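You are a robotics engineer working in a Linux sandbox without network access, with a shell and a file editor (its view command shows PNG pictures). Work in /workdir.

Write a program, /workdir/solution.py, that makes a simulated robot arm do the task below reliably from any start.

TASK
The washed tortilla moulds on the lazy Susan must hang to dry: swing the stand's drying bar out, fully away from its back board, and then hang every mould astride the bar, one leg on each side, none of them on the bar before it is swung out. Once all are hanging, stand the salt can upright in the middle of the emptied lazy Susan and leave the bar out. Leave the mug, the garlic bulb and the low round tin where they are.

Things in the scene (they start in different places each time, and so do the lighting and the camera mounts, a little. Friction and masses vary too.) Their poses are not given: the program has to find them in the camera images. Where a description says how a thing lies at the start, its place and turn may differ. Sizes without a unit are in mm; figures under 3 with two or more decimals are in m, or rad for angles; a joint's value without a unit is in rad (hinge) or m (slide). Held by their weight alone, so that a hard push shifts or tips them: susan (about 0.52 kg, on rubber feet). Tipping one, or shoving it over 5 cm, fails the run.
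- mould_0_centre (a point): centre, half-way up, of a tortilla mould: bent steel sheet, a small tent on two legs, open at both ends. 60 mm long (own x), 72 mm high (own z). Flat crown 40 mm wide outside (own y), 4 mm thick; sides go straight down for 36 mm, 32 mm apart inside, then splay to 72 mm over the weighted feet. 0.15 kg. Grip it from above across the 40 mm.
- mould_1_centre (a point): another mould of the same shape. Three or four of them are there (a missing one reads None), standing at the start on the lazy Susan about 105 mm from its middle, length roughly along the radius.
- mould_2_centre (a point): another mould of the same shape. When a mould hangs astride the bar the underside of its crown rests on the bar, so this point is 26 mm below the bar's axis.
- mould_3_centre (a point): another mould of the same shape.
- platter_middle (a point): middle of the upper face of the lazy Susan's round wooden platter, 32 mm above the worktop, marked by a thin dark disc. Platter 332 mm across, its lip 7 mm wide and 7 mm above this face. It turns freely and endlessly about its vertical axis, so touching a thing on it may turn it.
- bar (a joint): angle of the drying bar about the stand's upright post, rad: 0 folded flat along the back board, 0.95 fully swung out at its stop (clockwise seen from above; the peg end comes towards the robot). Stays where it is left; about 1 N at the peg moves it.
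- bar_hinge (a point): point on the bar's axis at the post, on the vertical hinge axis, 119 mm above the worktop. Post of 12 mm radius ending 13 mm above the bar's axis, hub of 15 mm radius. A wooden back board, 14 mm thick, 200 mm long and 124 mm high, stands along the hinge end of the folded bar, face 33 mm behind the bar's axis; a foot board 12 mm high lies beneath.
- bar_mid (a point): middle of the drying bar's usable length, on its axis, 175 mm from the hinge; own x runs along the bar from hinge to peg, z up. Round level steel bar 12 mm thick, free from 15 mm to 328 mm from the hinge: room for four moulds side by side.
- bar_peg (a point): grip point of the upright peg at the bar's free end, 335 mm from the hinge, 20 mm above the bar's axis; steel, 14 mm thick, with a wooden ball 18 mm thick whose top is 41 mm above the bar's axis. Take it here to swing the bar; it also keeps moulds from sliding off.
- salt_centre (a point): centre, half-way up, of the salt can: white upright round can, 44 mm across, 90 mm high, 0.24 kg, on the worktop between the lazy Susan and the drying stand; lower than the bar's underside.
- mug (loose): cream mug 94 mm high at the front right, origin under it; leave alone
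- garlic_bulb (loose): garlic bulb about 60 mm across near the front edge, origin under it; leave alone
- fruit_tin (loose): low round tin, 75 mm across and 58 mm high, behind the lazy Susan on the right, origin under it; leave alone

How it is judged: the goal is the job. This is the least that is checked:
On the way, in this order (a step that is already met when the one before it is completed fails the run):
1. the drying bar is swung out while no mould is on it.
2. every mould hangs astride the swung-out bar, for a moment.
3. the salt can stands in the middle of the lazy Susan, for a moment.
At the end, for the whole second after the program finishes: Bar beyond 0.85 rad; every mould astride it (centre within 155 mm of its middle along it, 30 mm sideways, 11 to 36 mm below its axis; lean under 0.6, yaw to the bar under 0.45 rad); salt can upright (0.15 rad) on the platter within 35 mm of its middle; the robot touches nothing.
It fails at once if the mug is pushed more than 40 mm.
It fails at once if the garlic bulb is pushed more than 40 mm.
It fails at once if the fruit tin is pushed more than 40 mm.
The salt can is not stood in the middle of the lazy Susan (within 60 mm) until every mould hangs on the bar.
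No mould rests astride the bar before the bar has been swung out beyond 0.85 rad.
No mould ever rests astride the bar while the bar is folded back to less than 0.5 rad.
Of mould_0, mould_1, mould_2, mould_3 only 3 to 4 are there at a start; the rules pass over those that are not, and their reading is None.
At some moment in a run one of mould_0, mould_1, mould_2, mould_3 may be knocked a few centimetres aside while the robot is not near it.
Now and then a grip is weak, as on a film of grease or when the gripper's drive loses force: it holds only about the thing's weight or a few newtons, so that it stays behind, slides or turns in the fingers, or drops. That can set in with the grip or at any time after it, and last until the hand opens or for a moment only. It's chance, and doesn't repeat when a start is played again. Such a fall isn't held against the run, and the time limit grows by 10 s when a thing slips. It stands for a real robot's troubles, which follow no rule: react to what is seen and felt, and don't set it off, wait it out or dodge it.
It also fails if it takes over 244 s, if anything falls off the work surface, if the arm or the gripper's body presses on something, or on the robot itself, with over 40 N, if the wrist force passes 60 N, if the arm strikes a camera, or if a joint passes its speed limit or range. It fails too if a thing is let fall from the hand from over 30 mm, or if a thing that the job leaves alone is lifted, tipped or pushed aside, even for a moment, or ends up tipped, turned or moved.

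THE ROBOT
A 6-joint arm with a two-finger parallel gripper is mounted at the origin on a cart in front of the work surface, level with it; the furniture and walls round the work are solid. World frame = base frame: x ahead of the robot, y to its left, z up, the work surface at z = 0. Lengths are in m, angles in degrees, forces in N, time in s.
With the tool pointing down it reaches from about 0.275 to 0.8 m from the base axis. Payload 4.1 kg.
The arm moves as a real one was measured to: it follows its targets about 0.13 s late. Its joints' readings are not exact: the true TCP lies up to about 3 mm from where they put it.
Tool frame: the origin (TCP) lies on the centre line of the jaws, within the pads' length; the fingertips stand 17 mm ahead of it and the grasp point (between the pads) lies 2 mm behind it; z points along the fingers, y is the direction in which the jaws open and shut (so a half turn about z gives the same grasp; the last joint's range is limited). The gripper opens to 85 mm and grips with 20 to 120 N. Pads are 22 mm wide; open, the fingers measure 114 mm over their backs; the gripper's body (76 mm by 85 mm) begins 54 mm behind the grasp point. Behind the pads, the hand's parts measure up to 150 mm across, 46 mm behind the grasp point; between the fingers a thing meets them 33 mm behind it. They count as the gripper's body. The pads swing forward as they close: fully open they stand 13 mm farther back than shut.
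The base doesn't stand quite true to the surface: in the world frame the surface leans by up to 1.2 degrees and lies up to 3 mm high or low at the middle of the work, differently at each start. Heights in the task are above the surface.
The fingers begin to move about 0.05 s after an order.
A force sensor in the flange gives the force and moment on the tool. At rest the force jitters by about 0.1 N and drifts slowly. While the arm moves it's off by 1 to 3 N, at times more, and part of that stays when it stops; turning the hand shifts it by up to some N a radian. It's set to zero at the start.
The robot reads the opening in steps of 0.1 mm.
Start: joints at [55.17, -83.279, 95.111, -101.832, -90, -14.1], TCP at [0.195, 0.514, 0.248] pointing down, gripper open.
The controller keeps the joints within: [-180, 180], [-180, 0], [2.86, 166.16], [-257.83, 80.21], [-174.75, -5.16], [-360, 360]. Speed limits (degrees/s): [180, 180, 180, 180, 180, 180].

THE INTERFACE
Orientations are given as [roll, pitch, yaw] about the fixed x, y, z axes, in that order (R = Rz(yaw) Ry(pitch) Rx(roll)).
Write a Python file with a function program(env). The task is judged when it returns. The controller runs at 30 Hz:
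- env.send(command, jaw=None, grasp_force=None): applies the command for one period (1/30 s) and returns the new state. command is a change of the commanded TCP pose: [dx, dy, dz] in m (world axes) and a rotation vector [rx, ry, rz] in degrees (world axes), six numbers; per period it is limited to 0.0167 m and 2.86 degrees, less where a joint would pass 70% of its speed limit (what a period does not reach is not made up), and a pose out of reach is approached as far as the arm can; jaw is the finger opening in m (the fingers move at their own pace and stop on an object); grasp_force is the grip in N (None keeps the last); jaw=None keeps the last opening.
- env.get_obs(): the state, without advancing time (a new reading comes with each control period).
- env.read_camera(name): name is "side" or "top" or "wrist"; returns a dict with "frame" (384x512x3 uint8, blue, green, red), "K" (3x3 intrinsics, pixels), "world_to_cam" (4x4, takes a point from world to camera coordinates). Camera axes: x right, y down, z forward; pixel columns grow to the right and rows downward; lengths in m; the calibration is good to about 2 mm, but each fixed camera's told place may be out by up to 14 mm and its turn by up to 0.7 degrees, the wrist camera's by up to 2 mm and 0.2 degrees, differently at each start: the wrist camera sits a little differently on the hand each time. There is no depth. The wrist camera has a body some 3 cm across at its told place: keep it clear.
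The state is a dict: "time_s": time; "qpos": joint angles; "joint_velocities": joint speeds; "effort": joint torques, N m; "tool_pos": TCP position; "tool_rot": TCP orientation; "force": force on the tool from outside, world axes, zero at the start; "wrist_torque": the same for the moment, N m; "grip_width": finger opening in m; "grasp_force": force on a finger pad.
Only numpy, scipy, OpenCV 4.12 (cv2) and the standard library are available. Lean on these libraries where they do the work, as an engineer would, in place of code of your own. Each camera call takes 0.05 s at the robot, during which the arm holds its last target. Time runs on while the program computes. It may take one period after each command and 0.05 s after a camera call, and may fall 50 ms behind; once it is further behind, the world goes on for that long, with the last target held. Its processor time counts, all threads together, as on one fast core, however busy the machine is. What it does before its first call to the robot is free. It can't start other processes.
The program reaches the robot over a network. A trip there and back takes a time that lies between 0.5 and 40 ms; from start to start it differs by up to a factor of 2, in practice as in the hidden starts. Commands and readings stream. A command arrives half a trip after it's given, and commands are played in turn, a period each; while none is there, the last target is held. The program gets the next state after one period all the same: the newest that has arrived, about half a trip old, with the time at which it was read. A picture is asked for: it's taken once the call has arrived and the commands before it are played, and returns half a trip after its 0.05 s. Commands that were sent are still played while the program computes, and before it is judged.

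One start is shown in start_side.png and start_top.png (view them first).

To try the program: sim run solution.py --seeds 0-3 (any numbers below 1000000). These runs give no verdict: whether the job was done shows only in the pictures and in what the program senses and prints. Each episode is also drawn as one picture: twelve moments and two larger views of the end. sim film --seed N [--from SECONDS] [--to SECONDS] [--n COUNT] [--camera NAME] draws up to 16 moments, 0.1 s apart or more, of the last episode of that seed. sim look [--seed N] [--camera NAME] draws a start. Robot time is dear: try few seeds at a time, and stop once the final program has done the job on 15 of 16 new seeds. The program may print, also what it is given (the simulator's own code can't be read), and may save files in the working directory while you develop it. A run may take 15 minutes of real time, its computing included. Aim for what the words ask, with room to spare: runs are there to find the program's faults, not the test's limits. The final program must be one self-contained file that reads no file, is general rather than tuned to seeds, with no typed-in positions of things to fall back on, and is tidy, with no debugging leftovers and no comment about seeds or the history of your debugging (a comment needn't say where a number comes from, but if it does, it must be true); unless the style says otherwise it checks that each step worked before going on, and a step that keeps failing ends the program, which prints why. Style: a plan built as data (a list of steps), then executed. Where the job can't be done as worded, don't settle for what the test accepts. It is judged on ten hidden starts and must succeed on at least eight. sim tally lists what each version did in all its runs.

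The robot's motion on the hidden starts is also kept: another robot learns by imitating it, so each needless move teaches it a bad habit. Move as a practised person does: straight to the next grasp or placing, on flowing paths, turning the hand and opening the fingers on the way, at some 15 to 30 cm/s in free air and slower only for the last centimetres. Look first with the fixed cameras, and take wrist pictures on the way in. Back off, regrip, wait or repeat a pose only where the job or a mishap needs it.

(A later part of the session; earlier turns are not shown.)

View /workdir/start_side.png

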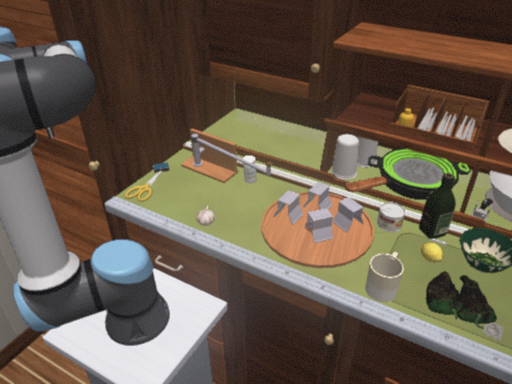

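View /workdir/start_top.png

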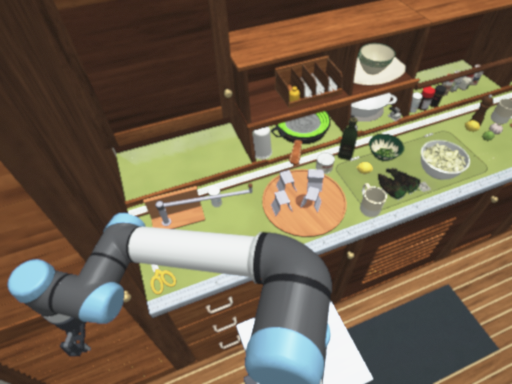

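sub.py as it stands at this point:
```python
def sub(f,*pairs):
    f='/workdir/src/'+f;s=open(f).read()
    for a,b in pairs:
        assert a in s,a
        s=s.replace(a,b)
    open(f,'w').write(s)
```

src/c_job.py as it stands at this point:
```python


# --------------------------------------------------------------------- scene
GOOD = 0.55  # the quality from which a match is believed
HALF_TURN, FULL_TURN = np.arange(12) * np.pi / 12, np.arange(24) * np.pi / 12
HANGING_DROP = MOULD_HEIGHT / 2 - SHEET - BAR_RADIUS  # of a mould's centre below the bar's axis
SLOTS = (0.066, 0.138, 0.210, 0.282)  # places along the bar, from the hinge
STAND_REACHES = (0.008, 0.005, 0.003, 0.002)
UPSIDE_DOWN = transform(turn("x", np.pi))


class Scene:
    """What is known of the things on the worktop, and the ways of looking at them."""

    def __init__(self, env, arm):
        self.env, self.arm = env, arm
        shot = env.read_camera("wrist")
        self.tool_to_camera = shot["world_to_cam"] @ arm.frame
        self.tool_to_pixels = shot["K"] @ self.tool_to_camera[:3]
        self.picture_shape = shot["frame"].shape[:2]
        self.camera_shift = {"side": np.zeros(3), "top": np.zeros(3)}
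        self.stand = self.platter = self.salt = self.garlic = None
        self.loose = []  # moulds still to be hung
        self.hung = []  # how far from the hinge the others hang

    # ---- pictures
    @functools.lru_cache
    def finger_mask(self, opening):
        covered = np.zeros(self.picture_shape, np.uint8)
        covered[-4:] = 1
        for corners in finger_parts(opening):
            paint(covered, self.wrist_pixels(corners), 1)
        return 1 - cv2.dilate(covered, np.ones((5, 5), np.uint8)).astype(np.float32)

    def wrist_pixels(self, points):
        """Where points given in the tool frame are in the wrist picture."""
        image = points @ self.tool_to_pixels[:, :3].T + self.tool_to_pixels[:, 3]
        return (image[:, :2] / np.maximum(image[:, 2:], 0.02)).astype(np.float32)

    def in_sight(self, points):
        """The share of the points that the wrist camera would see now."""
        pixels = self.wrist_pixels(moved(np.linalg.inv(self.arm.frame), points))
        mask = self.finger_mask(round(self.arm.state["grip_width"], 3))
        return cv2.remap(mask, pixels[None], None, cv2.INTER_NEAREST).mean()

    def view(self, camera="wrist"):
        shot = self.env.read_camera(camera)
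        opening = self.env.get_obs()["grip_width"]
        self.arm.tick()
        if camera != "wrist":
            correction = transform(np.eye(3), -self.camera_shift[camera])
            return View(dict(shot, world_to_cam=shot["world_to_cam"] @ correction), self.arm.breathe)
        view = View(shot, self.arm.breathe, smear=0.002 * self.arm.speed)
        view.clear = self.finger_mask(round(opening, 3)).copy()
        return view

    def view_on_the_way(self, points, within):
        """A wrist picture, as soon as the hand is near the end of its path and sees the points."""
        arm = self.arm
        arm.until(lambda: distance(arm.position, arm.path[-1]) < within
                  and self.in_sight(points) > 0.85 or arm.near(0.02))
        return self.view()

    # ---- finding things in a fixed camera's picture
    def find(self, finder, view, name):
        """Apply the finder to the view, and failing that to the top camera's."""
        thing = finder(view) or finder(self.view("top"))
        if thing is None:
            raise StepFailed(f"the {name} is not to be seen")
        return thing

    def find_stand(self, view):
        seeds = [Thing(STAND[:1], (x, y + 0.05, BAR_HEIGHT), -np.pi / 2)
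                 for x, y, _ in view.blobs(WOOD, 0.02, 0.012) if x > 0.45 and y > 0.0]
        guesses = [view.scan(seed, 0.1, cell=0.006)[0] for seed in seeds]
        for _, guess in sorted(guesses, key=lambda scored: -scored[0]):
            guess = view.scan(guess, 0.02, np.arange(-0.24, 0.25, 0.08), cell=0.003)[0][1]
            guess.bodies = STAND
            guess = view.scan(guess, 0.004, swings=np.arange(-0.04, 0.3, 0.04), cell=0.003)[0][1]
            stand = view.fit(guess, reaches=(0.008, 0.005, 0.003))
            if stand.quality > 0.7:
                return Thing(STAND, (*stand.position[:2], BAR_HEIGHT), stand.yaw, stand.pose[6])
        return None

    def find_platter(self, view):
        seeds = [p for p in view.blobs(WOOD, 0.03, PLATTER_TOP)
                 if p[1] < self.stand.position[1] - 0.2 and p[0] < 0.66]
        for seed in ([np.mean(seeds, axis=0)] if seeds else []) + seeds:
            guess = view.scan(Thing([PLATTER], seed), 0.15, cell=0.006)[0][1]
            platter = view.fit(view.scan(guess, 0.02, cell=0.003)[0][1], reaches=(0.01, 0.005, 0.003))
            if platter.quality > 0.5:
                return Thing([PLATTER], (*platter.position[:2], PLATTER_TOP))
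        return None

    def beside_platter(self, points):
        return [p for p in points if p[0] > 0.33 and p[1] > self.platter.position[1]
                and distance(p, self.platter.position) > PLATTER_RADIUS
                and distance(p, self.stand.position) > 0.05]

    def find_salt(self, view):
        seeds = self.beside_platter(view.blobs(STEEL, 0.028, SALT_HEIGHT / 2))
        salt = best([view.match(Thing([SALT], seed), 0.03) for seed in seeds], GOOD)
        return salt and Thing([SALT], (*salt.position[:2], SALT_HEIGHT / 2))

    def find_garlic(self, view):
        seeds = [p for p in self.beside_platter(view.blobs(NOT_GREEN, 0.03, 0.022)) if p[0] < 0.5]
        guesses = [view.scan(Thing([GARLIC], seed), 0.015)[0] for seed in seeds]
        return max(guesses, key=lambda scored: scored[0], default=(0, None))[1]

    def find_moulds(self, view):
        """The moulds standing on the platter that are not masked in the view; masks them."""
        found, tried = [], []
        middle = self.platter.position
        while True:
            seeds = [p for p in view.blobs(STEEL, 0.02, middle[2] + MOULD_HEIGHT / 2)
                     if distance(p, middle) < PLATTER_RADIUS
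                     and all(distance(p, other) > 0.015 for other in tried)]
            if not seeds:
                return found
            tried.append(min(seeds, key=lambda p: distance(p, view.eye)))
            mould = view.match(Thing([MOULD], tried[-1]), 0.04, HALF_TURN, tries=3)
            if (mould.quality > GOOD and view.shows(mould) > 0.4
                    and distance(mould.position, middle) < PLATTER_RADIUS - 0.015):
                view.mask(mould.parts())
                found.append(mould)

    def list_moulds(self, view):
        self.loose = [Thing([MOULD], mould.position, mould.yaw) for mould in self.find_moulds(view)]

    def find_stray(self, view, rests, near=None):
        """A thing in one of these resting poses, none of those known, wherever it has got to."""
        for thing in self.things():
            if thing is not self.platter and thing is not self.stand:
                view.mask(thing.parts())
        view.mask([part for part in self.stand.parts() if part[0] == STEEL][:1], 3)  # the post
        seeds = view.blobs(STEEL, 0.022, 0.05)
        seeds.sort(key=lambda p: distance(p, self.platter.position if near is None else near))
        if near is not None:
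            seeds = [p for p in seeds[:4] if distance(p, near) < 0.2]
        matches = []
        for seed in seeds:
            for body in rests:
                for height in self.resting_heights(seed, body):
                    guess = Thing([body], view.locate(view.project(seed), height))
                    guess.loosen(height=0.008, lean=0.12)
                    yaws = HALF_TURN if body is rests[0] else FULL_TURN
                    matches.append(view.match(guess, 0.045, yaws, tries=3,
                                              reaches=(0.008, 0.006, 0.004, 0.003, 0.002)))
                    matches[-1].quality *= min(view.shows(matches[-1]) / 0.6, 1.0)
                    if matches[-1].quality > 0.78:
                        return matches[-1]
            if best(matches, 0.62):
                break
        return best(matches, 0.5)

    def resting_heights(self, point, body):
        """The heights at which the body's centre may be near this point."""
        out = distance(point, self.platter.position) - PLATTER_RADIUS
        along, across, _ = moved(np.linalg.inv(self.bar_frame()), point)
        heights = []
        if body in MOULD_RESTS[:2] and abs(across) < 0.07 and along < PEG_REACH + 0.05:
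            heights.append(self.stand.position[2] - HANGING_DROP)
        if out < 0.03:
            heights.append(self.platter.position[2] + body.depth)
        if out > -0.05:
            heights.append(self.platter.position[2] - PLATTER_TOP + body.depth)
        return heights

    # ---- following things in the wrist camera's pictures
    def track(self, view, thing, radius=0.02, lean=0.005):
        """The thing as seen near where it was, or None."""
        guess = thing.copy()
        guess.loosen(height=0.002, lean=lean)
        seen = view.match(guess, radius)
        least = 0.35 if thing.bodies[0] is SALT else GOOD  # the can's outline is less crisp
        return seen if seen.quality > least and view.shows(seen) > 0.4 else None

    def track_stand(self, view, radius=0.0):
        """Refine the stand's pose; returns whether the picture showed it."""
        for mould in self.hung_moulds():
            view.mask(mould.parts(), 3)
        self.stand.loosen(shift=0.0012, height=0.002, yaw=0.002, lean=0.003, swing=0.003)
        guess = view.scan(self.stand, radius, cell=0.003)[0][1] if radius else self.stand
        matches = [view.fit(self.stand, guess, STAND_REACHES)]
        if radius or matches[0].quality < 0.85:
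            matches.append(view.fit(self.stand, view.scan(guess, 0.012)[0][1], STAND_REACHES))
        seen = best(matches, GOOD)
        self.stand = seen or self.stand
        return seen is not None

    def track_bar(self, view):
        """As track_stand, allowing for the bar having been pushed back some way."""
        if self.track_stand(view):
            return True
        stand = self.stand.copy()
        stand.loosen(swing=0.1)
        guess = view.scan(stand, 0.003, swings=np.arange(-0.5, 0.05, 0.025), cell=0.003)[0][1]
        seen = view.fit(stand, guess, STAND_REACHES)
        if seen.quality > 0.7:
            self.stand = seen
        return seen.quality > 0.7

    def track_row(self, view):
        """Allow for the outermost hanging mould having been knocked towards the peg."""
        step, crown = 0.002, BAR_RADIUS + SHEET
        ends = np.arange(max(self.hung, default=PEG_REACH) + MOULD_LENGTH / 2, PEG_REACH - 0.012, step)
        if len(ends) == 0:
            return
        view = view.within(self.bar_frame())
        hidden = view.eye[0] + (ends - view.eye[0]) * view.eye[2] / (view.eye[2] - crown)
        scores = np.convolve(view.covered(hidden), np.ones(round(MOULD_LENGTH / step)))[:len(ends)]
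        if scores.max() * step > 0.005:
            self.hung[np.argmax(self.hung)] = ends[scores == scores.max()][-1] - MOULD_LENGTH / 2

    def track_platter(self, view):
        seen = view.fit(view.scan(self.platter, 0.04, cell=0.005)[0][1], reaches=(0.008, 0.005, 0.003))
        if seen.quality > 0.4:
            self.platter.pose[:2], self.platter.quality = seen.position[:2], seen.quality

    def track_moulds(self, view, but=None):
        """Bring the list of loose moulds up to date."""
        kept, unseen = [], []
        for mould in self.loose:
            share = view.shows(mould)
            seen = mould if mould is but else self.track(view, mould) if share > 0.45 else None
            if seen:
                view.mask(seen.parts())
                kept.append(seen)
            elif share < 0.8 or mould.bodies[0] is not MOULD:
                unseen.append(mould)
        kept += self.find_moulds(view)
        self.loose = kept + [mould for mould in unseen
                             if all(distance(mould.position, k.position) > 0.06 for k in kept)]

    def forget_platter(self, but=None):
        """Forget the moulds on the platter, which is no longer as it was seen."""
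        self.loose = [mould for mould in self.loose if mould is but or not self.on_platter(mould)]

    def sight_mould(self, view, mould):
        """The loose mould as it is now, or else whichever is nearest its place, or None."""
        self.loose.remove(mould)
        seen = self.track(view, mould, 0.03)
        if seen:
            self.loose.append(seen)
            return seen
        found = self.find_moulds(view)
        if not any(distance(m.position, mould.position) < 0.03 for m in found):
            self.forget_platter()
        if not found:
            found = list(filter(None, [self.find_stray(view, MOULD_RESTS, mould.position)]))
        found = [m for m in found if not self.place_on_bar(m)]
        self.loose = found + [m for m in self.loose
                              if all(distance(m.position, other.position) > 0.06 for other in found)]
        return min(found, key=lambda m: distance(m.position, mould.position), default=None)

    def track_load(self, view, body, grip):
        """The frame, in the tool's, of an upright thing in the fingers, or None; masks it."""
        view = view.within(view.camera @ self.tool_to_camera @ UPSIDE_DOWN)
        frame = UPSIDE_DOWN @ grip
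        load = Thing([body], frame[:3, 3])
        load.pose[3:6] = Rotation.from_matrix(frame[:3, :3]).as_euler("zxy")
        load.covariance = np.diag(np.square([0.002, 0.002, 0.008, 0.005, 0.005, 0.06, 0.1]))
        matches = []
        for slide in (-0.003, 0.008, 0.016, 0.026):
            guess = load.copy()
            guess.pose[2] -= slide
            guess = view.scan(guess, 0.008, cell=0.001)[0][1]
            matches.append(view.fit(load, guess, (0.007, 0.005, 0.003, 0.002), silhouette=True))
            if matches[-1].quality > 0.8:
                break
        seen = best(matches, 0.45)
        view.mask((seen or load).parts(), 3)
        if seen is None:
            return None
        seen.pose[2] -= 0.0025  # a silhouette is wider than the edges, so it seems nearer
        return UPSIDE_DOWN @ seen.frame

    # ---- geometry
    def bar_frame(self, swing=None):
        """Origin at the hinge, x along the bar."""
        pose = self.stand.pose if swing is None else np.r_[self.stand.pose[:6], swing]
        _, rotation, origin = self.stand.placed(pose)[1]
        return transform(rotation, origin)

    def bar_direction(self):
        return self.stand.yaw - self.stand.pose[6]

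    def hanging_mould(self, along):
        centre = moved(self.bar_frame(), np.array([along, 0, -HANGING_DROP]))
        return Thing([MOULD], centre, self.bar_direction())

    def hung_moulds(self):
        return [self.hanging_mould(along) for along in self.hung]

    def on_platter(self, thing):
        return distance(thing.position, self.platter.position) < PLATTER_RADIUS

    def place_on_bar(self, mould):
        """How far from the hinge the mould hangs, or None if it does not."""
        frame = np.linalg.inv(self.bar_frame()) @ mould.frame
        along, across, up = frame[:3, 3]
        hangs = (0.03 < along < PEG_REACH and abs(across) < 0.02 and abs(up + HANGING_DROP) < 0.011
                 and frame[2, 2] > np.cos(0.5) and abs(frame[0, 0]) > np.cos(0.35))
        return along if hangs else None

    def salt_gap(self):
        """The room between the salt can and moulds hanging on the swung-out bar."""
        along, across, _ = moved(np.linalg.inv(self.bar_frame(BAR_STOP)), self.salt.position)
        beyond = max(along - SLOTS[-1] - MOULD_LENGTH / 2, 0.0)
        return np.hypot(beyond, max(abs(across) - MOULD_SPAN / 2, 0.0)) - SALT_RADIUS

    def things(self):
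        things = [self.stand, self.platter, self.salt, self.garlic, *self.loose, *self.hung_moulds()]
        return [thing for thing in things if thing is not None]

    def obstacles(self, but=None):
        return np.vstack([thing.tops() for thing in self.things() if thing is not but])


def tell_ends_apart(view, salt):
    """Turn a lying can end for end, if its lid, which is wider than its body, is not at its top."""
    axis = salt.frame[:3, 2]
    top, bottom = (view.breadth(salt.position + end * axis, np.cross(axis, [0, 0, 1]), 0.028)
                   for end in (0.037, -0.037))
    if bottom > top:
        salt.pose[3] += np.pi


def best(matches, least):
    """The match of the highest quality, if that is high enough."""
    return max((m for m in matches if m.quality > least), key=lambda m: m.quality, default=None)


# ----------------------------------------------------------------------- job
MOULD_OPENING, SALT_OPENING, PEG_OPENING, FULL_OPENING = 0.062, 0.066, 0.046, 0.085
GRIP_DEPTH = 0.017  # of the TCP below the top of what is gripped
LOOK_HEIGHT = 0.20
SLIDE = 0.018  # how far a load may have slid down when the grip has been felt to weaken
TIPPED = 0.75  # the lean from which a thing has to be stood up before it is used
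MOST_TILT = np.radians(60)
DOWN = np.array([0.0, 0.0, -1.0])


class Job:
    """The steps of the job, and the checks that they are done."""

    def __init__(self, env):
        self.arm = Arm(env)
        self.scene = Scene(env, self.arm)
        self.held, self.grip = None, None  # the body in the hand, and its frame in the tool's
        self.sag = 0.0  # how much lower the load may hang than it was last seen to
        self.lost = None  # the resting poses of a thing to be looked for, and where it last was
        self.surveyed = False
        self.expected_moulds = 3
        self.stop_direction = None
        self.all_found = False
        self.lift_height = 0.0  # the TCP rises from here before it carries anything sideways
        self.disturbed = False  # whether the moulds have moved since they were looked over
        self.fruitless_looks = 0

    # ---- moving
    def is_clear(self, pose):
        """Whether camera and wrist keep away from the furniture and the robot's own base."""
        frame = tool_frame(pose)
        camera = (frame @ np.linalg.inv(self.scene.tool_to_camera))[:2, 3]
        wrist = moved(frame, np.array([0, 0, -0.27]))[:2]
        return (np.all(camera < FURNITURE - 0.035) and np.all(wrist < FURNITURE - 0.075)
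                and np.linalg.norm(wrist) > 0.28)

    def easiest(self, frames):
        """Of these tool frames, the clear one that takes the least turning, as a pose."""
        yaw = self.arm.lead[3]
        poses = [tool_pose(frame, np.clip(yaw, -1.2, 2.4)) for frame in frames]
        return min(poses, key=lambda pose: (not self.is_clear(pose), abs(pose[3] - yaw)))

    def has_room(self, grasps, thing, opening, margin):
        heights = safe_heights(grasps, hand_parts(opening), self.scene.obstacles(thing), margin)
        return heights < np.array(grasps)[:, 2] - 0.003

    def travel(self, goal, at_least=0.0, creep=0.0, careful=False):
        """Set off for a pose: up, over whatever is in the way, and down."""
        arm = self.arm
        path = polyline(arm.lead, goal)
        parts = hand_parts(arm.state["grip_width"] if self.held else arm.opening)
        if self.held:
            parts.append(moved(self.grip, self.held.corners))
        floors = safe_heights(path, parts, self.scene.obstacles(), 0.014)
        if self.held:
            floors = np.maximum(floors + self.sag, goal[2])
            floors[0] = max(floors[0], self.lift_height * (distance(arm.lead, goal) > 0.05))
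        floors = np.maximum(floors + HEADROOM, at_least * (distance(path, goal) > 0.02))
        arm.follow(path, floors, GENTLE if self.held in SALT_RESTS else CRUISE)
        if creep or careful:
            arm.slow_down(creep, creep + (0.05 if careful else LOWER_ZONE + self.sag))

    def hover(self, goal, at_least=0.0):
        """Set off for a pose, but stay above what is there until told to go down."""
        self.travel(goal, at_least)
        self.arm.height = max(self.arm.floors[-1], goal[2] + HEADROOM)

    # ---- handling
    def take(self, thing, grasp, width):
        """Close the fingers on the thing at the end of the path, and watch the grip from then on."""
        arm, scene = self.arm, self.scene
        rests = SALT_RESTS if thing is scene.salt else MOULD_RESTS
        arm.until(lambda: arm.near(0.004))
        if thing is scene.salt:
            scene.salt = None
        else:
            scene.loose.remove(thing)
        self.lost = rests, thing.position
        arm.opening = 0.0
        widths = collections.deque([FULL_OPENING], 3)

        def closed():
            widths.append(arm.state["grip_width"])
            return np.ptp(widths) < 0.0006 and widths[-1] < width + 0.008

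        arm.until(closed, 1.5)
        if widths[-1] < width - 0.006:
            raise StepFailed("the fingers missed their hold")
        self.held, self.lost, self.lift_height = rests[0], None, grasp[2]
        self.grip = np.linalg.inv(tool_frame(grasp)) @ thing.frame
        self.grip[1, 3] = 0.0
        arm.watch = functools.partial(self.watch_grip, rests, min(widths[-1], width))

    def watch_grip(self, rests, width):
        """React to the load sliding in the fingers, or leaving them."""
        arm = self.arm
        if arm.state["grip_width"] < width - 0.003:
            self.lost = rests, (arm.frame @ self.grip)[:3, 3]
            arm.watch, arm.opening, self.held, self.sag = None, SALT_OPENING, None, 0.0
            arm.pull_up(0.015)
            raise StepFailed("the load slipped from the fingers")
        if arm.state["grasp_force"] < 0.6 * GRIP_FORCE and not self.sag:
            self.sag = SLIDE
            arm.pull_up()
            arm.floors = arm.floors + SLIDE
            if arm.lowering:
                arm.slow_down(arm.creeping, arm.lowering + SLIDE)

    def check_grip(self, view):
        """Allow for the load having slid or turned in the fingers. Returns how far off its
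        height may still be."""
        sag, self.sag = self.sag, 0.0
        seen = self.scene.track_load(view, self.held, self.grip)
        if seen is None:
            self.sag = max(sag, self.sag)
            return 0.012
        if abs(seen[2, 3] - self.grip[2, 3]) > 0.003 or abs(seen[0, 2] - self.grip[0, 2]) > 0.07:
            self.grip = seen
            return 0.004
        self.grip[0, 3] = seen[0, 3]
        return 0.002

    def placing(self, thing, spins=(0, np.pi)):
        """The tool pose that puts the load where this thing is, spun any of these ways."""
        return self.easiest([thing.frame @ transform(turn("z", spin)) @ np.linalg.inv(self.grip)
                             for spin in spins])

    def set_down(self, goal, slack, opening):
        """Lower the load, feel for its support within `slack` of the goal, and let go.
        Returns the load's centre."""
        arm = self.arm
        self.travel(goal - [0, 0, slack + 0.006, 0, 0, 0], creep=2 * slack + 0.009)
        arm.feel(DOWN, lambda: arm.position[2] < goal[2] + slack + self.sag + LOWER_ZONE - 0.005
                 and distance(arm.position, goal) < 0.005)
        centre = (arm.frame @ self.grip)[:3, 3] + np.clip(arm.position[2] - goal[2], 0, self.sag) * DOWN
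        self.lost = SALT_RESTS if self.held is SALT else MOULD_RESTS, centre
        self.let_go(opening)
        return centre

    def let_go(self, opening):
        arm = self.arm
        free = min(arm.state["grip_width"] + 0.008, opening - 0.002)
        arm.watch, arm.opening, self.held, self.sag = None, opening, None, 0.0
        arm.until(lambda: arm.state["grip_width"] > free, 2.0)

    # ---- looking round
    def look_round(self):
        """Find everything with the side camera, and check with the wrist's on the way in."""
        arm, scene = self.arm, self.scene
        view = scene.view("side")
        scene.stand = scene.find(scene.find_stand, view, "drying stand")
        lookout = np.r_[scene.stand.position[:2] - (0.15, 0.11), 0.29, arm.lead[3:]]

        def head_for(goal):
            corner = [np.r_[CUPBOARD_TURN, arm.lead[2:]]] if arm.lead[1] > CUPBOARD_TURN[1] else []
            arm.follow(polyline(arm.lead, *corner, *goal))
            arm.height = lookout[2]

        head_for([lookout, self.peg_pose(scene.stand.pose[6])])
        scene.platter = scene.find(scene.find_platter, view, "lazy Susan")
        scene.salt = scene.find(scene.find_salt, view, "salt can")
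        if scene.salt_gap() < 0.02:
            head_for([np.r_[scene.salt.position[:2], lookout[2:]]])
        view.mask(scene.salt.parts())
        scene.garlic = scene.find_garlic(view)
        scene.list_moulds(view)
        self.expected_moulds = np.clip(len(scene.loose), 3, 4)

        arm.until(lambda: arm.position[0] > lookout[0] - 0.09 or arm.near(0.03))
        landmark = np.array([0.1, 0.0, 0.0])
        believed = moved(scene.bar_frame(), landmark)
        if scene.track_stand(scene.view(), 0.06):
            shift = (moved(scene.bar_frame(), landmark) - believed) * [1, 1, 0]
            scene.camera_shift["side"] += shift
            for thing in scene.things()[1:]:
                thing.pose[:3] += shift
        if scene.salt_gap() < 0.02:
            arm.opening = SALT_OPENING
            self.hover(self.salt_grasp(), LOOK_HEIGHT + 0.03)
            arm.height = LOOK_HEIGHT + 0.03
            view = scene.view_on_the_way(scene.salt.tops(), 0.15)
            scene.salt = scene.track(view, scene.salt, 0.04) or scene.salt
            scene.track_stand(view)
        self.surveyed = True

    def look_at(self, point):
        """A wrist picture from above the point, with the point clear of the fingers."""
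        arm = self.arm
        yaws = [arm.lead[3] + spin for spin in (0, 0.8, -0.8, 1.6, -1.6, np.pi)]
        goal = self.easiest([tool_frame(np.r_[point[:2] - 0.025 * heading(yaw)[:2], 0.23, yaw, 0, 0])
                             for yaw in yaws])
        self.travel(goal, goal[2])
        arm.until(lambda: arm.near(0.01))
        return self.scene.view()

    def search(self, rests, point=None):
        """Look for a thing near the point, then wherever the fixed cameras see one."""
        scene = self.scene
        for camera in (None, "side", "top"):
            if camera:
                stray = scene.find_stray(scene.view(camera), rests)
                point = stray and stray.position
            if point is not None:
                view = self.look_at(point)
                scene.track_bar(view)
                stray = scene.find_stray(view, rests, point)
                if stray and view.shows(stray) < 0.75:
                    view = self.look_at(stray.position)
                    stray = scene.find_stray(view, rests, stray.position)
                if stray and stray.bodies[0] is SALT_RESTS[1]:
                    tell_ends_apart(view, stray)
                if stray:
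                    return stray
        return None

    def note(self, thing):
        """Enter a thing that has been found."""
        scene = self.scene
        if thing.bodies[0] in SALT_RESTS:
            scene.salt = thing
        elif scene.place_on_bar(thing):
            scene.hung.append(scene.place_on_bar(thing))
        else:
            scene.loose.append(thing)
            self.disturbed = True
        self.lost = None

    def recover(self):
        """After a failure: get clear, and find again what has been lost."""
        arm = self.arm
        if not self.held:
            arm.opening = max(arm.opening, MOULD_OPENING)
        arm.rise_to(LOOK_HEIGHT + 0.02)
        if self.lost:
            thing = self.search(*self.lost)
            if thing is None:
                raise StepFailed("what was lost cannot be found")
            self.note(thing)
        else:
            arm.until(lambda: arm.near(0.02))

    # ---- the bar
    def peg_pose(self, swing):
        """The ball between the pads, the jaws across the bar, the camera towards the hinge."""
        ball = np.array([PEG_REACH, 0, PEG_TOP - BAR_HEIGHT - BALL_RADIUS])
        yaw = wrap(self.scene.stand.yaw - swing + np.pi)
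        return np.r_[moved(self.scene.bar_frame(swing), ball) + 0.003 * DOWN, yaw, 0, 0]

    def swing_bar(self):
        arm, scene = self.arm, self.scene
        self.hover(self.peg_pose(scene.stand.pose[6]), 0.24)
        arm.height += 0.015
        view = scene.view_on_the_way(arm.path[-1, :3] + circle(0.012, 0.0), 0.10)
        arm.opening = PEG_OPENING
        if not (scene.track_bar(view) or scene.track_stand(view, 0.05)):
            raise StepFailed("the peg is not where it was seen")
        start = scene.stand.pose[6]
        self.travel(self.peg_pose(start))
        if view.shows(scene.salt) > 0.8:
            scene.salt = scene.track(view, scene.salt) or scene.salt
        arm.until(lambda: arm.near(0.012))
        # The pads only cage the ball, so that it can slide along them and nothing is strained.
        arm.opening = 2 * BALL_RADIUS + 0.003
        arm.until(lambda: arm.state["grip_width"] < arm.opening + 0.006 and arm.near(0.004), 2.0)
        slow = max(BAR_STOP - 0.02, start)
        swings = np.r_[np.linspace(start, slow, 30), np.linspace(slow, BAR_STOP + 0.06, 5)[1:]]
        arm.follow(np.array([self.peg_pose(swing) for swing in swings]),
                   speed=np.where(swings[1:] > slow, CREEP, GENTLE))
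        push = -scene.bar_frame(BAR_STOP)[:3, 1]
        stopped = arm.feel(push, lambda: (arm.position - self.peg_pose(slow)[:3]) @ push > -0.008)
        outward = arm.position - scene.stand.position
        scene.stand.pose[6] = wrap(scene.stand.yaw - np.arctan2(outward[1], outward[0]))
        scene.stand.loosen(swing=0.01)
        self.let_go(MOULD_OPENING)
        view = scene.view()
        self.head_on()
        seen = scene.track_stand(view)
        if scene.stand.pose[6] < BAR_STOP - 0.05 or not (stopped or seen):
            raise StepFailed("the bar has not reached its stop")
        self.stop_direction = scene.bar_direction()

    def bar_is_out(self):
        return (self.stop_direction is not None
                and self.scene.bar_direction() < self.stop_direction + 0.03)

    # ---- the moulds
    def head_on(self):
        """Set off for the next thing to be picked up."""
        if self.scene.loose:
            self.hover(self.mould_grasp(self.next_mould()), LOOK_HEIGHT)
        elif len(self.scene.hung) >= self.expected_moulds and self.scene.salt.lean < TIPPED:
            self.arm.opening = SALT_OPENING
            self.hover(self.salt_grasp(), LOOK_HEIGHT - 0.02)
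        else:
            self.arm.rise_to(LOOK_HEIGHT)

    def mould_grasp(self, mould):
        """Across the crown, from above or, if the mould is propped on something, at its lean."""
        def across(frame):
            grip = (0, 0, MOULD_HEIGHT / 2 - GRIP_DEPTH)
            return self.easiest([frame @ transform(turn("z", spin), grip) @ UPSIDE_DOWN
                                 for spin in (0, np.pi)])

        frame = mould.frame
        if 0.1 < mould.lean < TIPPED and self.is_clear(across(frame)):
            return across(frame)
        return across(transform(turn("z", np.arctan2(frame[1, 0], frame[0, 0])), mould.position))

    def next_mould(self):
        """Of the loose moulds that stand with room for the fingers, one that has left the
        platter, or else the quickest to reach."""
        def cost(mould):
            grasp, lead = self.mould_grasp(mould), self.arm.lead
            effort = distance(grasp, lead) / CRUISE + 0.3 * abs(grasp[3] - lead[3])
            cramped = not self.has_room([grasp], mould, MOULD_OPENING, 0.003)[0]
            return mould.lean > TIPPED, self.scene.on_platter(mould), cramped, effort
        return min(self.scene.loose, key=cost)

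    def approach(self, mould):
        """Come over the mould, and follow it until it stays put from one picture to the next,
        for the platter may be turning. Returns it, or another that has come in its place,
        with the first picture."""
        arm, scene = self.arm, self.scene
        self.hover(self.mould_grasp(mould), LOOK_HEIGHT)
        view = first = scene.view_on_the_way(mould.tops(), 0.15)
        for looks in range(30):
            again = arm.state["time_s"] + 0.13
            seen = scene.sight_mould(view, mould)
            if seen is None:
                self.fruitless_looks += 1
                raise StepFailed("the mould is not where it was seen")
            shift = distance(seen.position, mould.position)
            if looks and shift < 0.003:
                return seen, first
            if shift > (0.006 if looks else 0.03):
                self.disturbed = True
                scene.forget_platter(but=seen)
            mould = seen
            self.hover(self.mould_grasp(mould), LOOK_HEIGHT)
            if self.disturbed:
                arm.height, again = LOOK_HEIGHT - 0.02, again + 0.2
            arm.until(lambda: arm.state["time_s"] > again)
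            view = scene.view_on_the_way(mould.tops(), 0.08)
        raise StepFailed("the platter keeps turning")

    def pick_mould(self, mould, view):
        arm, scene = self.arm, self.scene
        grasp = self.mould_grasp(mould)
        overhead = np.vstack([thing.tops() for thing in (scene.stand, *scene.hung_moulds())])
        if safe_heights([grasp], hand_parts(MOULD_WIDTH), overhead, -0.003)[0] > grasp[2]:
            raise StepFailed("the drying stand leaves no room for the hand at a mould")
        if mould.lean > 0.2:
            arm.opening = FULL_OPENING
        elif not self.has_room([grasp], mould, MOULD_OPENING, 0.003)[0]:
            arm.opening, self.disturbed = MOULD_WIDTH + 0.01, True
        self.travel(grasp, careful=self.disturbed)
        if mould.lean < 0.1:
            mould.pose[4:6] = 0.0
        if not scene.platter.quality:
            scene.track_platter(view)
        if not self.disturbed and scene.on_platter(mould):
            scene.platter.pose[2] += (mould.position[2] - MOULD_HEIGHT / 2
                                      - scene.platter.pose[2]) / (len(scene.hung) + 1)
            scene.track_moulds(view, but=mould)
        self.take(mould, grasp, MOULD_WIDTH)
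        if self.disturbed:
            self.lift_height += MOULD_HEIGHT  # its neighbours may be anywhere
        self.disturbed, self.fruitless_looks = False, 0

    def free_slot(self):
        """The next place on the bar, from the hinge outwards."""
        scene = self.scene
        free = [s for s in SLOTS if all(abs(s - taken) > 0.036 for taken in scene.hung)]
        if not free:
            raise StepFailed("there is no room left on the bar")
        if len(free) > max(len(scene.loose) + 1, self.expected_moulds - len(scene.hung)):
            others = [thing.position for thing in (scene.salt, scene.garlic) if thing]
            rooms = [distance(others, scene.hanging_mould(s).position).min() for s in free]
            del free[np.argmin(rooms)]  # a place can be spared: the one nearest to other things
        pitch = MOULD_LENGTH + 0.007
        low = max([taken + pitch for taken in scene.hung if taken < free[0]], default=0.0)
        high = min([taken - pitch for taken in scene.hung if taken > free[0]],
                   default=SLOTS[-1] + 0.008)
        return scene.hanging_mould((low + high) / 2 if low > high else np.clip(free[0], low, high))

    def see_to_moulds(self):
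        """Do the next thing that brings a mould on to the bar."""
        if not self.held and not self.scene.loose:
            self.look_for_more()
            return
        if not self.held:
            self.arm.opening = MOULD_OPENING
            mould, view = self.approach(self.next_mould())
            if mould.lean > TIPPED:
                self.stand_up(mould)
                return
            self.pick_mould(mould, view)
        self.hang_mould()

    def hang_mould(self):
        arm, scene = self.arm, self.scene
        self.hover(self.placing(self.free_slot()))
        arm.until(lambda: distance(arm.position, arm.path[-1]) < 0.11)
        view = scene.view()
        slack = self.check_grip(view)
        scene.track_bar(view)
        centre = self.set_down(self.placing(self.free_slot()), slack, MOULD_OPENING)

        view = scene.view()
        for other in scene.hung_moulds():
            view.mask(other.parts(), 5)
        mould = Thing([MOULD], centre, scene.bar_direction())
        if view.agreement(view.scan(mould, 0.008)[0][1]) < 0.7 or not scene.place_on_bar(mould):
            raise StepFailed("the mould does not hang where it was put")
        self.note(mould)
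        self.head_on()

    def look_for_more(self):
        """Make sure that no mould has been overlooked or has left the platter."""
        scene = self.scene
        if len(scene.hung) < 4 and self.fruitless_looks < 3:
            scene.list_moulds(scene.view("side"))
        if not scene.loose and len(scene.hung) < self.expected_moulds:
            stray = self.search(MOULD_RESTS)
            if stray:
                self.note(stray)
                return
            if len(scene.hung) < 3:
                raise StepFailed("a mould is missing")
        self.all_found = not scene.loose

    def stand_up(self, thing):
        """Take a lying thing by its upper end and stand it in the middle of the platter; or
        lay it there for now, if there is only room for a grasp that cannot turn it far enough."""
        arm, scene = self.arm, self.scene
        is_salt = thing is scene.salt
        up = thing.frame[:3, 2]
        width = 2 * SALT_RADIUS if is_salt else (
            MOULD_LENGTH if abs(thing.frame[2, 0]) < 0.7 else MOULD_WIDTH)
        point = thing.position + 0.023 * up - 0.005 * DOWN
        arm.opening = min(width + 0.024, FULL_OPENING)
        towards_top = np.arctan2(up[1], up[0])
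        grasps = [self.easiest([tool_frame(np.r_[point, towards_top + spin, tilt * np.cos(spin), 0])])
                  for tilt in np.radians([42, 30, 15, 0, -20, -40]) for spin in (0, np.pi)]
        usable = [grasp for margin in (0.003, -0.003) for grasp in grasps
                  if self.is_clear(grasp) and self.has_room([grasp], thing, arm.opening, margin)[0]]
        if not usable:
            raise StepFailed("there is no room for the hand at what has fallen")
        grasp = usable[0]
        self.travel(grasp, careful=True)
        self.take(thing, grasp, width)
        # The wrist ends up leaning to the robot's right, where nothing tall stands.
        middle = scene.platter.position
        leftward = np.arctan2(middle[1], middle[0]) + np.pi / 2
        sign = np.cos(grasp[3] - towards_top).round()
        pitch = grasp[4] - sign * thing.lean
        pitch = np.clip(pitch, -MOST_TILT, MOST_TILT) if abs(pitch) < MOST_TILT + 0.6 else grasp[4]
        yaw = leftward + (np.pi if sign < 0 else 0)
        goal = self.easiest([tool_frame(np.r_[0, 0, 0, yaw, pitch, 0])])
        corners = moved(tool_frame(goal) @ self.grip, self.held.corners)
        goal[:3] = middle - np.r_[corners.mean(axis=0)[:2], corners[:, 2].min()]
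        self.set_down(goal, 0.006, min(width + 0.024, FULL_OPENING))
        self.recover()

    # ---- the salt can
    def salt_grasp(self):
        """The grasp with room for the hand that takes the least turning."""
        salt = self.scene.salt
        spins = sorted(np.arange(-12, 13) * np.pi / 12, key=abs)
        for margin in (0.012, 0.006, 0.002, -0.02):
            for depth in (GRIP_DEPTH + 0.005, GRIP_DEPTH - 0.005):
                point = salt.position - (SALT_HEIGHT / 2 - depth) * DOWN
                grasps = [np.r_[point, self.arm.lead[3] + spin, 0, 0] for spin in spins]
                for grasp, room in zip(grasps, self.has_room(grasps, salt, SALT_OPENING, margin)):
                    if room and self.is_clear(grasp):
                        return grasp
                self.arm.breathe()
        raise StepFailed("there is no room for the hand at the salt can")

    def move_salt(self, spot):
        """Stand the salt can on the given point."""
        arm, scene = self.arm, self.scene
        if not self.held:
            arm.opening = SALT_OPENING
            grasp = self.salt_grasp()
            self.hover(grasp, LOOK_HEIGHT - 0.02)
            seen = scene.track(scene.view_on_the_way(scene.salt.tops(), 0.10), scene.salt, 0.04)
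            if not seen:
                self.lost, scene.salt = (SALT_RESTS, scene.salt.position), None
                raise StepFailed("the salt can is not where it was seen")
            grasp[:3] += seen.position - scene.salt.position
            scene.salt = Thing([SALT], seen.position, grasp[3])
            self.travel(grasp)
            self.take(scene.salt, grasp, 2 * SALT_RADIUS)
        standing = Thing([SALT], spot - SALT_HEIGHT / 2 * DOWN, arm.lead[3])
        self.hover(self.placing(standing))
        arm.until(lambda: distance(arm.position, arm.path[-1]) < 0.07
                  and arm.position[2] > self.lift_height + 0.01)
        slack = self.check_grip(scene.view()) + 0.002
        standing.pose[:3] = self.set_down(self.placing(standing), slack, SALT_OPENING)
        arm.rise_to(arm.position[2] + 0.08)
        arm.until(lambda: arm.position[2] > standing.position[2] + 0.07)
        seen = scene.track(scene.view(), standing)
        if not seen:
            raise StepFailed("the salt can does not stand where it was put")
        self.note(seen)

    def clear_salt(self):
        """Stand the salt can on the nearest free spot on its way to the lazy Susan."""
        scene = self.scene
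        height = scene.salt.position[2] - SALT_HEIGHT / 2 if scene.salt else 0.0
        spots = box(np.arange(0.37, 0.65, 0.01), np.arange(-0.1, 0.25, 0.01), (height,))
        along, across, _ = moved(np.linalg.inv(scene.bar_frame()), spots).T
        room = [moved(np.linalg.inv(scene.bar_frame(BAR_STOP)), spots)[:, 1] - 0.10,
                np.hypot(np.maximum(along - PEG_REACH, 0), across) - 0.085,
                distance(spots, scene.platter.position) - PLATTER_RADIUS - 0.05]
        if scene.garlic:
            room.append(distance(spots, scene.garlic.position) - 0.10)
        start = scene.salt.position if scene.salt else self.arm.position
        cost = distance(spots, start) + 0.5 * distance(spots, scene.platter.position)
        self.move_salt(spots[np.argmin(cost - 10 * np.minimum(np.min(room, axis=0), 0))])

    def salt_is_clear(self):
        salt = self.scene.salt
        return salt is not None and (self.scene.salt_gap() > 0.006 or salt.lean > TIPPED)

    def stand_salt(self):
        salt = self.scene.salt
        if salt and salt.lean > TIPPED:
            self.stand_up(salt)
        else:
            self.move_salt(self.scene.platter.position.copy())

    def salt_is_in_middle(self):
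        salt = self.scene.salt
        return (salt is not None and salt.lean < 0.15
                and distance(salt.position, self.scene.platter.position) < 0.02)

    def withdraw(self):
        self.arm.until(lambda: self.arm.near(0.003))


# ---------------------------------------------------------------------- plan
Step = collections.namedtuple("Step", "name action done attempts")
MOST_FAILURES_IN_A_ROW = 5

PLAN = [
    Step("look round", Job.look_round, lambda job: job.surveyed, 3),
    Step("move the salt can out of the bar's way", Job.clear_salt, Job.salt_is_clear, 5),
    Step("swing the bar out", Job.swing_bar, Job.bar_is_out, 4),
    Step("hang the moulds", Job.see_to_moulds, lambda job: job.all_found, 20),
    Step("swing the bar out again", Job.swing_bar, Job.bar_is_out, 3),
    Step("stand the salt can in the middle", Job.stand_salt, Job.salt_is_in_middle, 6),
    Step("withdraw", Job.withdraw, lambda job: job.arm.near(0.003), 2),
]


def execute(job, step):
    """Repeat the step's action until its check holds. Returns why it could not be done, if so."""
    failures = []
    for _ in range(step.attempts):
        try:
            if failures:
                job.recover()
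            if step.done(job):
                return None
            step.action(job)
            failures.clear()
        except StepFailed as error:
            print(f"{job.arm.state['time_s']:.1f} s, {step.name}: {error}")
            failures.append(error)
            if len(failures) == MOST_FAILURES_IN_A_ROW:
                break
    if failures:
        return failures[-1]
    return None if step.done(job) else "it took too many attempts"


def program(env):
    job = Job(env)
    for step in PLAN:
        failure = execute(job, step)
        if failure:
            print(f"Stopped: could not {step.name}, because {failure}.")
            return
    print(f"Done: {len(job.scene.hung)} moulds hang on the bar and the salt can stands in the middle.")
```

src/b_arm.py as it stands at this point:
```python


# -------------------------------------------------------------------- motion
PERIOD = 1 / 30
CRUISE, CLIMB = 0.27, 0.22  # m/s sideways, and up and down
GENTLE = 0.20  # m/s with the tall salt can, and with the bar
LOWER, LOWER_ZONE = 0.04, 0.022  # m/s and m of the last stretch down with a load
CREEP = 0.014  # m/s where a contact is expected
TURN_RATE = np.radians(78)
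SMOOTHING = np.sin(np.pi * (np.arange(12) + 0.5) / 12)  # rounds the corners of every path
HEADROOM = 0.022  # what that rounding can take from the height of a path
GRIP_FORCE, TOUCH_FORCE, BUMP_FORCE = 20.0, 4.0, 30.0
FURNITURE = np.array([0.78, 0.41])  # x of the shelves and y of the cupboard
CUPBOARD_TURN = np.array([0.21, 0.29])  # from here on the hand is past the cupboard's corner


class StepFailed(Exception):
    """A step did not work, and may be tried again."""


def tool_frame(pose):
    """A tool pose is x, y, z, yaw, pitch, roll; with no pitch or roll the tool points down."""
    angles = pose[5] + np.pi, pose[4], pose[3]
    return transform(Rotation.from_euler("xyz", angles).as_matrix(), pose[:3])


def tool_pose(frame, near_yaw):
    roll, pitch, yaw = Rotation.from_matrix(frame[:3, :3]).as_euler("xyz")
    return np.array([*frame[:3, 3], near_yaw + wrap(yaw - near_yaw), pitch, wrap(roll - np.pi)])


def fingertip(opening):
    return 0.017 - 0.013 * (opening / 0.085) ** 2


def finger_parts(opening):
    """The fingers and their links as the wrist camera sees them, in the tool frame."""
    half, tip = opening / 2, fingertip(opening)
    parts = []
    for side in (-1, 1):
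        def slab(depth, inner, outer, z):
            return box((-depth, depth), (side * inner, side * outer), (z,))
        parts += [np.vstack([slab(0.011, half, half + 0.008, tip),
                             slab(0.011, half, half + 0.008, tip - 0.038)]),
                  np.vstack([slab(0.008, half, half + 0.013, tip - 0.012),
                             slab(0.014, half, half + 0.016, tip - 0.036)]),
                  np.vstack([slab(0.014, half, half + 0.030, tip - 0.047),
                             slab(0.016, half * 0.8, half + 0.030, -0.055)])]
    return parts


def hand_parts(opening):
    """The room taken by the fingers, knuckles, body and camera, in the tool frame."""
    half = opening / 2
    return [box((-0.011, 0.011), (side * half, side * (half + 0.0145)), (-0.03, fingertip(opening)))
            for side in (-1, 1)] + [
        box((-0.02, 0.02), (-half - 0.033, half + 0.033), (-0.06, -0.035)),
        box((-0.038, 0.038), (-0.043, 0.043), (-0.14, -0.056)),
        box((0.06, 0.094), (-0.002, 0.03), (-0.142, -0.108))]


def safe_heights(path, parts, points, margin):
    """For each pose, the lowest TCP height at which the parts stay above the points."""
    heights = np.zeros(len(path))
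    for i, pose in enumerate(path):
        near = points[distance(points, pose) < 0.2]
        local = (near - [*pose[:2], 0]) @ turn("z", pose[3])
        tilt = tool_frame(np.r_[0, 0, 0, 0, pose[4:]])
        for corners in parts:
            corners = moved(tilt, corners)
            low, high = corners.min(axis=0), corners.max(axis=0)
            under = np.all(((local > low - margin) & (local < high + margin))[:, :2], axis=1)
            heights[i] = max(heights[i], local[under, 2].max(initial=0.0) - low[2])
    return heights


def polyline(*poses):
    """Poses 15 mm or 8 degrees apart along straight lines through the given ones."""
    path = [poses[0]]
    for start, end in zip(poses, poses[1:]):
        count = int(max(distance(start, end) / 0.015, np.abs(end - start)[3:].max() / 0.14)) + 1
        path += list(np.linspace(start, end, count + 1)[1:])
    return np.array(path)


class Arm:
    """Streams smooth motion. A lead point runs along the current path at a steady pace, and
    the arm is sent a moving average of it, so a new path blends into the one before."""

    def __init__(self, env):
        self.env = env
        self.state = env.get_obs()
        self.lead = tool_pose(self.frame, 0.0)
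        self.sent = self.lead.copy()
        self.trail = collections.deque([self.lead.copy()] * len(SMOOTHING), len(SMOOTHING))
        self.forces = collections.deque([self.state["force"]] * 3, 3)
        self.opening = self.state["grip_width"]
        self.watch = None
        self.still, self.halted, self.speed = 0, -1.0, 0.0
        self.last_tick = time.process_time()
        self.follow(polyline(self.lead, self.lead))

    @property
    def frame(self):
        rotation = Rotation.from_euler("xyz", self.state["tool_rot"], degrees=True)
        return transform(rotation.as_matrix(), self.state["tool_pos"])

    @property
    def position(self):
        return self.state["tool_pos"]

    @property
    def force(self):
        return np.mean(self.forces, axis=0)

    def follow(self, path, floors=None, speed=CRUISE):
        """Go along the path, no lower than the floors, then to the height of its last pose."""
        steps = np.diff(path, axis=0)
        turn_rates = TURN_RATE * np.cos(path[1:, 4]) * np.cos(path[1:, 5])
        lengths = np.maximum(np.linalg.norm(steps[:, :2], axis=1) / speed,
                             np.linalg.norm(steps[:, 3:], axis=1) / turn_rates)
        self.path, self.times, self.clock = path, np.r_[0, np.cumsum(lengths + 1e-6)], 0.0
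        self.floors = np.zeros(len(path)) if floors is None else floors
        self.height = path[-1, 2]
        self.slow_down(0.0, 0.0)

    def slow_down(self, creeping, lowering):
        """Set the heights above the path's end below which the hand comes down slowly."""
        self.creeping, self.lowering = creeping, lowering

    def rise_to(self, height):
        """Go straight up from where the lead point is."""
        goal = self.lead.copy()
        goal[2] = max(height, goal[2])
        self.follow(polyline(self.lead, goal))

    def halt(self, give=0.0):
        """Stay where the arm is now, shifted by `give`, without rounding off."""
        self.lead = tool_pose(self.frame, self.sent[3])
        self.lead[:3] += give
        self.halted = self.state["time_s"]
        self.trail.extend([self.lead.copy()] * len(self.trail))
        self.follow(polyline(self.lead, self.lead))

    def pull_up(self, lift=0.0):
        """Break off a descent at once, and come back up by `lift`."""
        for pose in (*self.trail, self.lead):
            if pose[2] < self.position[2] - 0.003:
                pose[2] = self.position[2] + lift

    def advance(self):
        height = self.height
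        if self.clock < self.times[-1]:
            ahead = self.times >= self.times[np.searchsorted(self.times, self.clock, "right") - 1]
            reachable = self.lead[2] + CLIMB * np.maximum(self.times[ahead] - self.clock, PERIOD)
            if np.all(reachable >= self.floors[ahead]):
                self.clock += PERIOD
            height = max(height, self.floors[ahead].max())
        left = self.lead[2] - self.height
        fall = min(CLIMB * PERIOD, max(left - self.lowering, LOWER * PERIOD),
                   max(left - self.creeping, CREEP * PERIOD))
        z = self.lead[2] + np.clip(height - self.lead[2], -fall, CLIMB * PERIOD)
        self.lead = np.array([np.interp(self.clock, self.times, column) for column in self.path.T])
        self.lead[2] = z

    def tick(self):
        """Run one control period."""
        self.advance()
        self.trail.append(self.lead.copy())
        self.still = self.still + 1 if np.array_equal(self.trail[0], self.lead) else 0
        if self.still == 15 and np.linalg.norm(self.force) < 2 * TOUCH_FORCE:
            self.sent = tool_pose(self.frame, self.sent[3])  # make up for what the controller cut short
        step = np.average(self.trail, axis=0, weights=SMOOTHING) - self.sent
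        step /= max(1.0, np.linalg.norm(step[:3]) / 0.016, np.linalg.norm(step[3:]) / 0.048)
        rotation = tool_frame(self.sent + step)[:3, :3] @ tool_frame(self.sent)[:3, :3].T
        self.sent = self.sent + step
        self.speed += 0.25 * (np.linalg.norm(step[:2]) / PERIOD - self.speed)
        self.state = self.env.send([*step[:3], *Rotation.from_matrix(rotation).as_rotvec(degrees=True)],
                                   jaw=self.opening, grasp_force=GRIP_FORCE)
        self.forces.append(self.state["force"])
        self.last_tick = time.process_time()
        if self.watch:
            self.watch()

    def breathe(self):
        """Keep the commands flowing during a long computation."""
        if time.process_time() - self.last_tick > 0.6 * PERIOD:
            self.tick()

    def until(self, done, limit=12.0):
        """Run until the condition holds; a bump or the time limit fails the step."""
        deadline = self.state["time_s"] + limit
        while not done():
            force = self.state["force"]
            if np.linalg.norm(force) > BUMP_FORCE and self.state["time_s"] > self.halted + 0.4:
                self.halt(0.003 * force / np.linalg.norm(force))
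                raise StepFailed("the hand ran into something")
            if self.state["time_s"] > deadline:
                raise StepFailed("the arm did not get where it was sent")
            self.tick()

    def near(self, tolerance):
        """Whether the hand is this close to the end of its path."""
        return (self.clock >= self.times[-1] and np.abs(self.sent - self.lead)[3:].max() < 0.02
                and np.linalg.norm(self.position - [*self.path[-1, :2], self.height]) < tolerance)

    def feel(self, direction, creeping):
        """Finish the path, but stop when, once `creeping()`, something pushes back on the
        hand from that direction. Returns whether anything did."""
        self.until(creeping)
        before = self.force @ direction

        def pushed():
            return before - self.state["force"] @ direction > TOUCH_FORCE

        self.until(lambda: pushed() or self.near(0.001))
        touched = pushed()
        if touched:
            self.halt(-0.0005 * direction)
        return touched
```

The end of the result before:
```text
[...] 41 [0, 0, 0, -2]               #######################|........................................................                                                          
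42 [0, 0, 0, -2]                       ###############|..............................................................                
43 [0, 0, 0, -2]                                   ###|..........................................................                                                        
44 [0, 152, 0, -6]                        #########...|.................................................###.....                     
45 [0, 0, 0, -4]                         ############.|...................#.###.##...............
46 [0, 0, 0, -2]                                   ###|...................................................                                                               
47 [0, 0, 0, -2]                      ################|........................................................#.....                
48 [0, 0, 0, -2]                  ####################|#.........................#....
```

```bash
cd /workdir; python3 - <<'E'
from sub import sub
s=open('src/c_job.py').read()
a=s.index('    def free_slot(self):');b=s.index('    def look_for_more(self):')
new='''    def still_to_come(self):
        """How many moulds need a place on the bar, the one in the hand included."""
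        scene = self.scene
        return max(len(scene.loose) + bool(self.held), self.expected_moulds - len(scene.hung))

    def has_places(self, outermost, count):
        """Whether so many moulds fit on the bar outside one that hangs at this place."""
        return outermost + count * LEAST_PITCH < LAST_PLACE

    def free_place(self):
        """The next place on the bar, from the hinge outwards."""
        scene = self.scene
        least = max(scene.hung, default=-LEAST_PITCH) + LEAST_PITCH
        free = [slot for slot in SLOTS if slot > least - 0.036]
        if len(free) > self.still_to_come():
            others = [thing.position for thing in (scene.salt, scene.garlic) if thing]
            rooms = [distance(others, scene.hanging_mould(slot).position).min() for slot in free]
            del free[np.argmin(rooms)]  # a place can be spared: the one nearest to other things
        return min(max(min(free, default=least), least), LAST_PLACE)

    def see_to_moulds(self):
        """Do the next thing that brings a mould on to the bar."""
        scene = self.scene
        has_place = self.has_places(max(scene.hung, default=0.0), 1)
        if self.held:
            self.hang_mould() if has_place else self.put_back()
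        elif not scene.loose:
            self.look_for_more()
        elif not has_place:
            scene.loose.append(scene.hanging_mould(scene.hung.pop(np.argmax(scene.hung))))
            self.fetch_mould(scene.loose[-1])
        else:
            self.fetch_mould(self.next_mould())

    def fetch_mould(self, mould):
        self.arm.opening = MOULD_OPENING
        mould, view = self.approach(mould)
        if mould.lean > TIPPED:
            self.stand_up(mould)
            return
        place = self.scene.place_on_bar(mould)
        self.pick_mould(mould, view)
        if place:
            self.leave_on_bar(place)

    def put_back(self):
        """Stand the mould on the platter again, to free the hand."""
        standing = Thing([MOULD], self.scene.platter.position - MOULD_HEIGHT / 2 * DOWN, self.arm.lead[3])
        self.set_down(self.placing(standing), 0.005)
        standing.pose[:3] = self.release(MOULD_OPENING)
        self.note(standing)

    def hang_mould(self):
        arm, scene = self.arm, self.scene
        self.hover(self.placing(scene.hanging_mould(self.free_place())))
        arm.until(lambda: distance(arm.position, arm.path[-1]) < 0.11)
        view = scene.view()
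        slack = self.check_grip(view)
        scene.track_row(view)
        scene.track_bar(view)
        if self.has_places(max(scene.hung, default=0.0), 1):
            place = self.free_place()
            self.set_down(self.placing(scene.hanging_mould(place)), slack)
            self.leave_on_bar(place)

    def leave_on_bar(self, place):
        """Let go of the mould that rests at this place on the bar. If that would leave too little
        room for the others, first slide it towards the hinge, and with it what is in its way."""
        arm, scene = self.arm, self.scene
        if not self.has_places(place, self.still_to_come() - 1):
            home = SLOTS[len(scene.hung)]
            shift = scene.bar_frame()[:3, 0] * (home - place) - 0.001 * DOWN
            arm.follow(polyline(arm.lead, arm.lead + np.r_[shift, 0, 0, 0]), speed=SHOVE)
            arm.until(lambda: arm.near(0.002))
            scene.hung = [min(along, home - i * MOULD_LENGTH)
                          for i, along in enumerate(sorted(scene.hung, reverse=True), 1)]
        mould = Thing([MOULD], self.release(MOULD_OPENING), scene.bar_direction())
        view = scene.view()
        for other in scene.hung_moulds():
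            view.mask(other.parts(), 5)
        if view.agreement(view.scan(mould, 0.008)[0][1]) < 0.7 or not scene.place_on_bar(mould):
            raise StepFailed("the mould does not hang where it was put")
        self.note(mould)
        self.head_on()

'''
open('src/c_job.py','w').write(s[:a]+new+s[b:])
sub('b_arm.py',('''LOWER, LOWER_ZONE''','''SHOVE = 0.07  # m/s when sliding moulds along the bar
LOWER, LOWER_ZONE'''))
sub('c_job.py',
('''STAND_REACHES = (''','''LAST_PLACE, LEAST_PITCH = 0.291, MOULD_LENGTH + 0.007  # limits of the places, when room is short
STAND_REACHES = ('''),
('''        step, crown = 0.002, BAR_RADIUS + SHEET
        ends = np.arange(max(self.hung, default=PEG_REACH) + MOULD_LENGTH / 2, PEG_REACH - 0.012, step)
        if len(ends) == 0:
            return
''','''        step, crown, farthest = 0.002, BAR_RADIUS + SHEET, 0.11
        end = max(self.hung, default=PEG_REACH) + MOULD_LENGTH / 2
        ends = np.arange(end, min(end + farthest, PEG_REACH - 0.012), step)
        if len(ends) == 0:
            return
'''),
('''    def set_down(self, goal, slack, opening):
        """Lower the load, feel for its support within `slack` of the goal, and let go.
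        Returns the load's centre."""
''','''    def set_down(self, goal, slack):
        """Lower the load, and feel for its support within `slack` of the goal."""
'''),
('''        centre = (arm.frame @ self.grip)[:3, 3] + np.clip(arm.position[2] - goal[2], 0, self.sag) * DOWN
        self.lost = SALT_RESTS if self.held is SALT else MOULD_RESTS, centre
''','''        self.grip[2, 3] += np.clip(arm.position[2] - goal[2], 0, self.sag)

    def release(self, opening):
        """Let go of the load, which counts as lost until it has been noted. Returns its centre."""
        centre = (self.arm.frame @ self.grip)[:3, 3]
        self.lost = SALT_RESTS if self.held is SALT else MOULD_RESTS, centre
'''),
('''        self.set_down(goal, 0.006, min(width + 0.024, FULL_OPENING))
''','''        self.set_down(goal, 0.006)
        self.release(opening)
'''),
('''        arm.opening = min(width + 0.024, FULL_OPENING)
''','''        arm.opening = opening = min(width + 0.024, FULL_OPENING)
'''),
('''        standing.pose[:3] = self.set_down(self.placing(standing), slack, SALT_OPENING)
''','''        self.set_down(self.placing(standing), slack)
        standing.pose[:3] = self.release(SALT_OPENING)
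'''),
('''            self.hang_mould() if has_place else self.put_back()
''','''            (self.hang_mould if has_place else self.put_back)()
'''),
('''        if self.held:
            (self.hang_mould if has_place else self.put_back)()
        elif not scene.loose:''','''        if self.held and has_place:
            self.hang_mould()
        elif self.held:
            self.put_back()
        elif not scene.loose:'''),
('''Job.see_to_moulds, lambda job: job.all_found, 20)''','''Job.see_to_moulds, lambda job: job.all_found, 30)'''),
)
E
grep -n "def execute" -A24 src/c_job.py
```

```text
937:def execute(job, step):
938-    """Repeat the step's action until its check holds. Returns why it could not be done, if so."""
939-    failures = []
940-    for _ in range(step.attempts):
941-        try:
942-            if failures:
943-                job.recover()
944-            if step.done(job):
945-                return None
946-            step.action(job)
947-            failures.clear()
948-        except StepFailed as error:
949-            print(f"{job.arm.state['time_s']:.1f} s, {step.name}: {error}")
950-            failures.append(error)
951-            if len(failures) == MOST_FAILURES_IN_A_ROW:
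952-                break
953-    if failures:
954-        return failures[-1]
955-    return None if step.done(job) else "it took too many attempts"
956-
957-
958-def program(env):
959-    job = Job(env)
960-    for step in PLAN:
961-        failure = execute(job, step)
```

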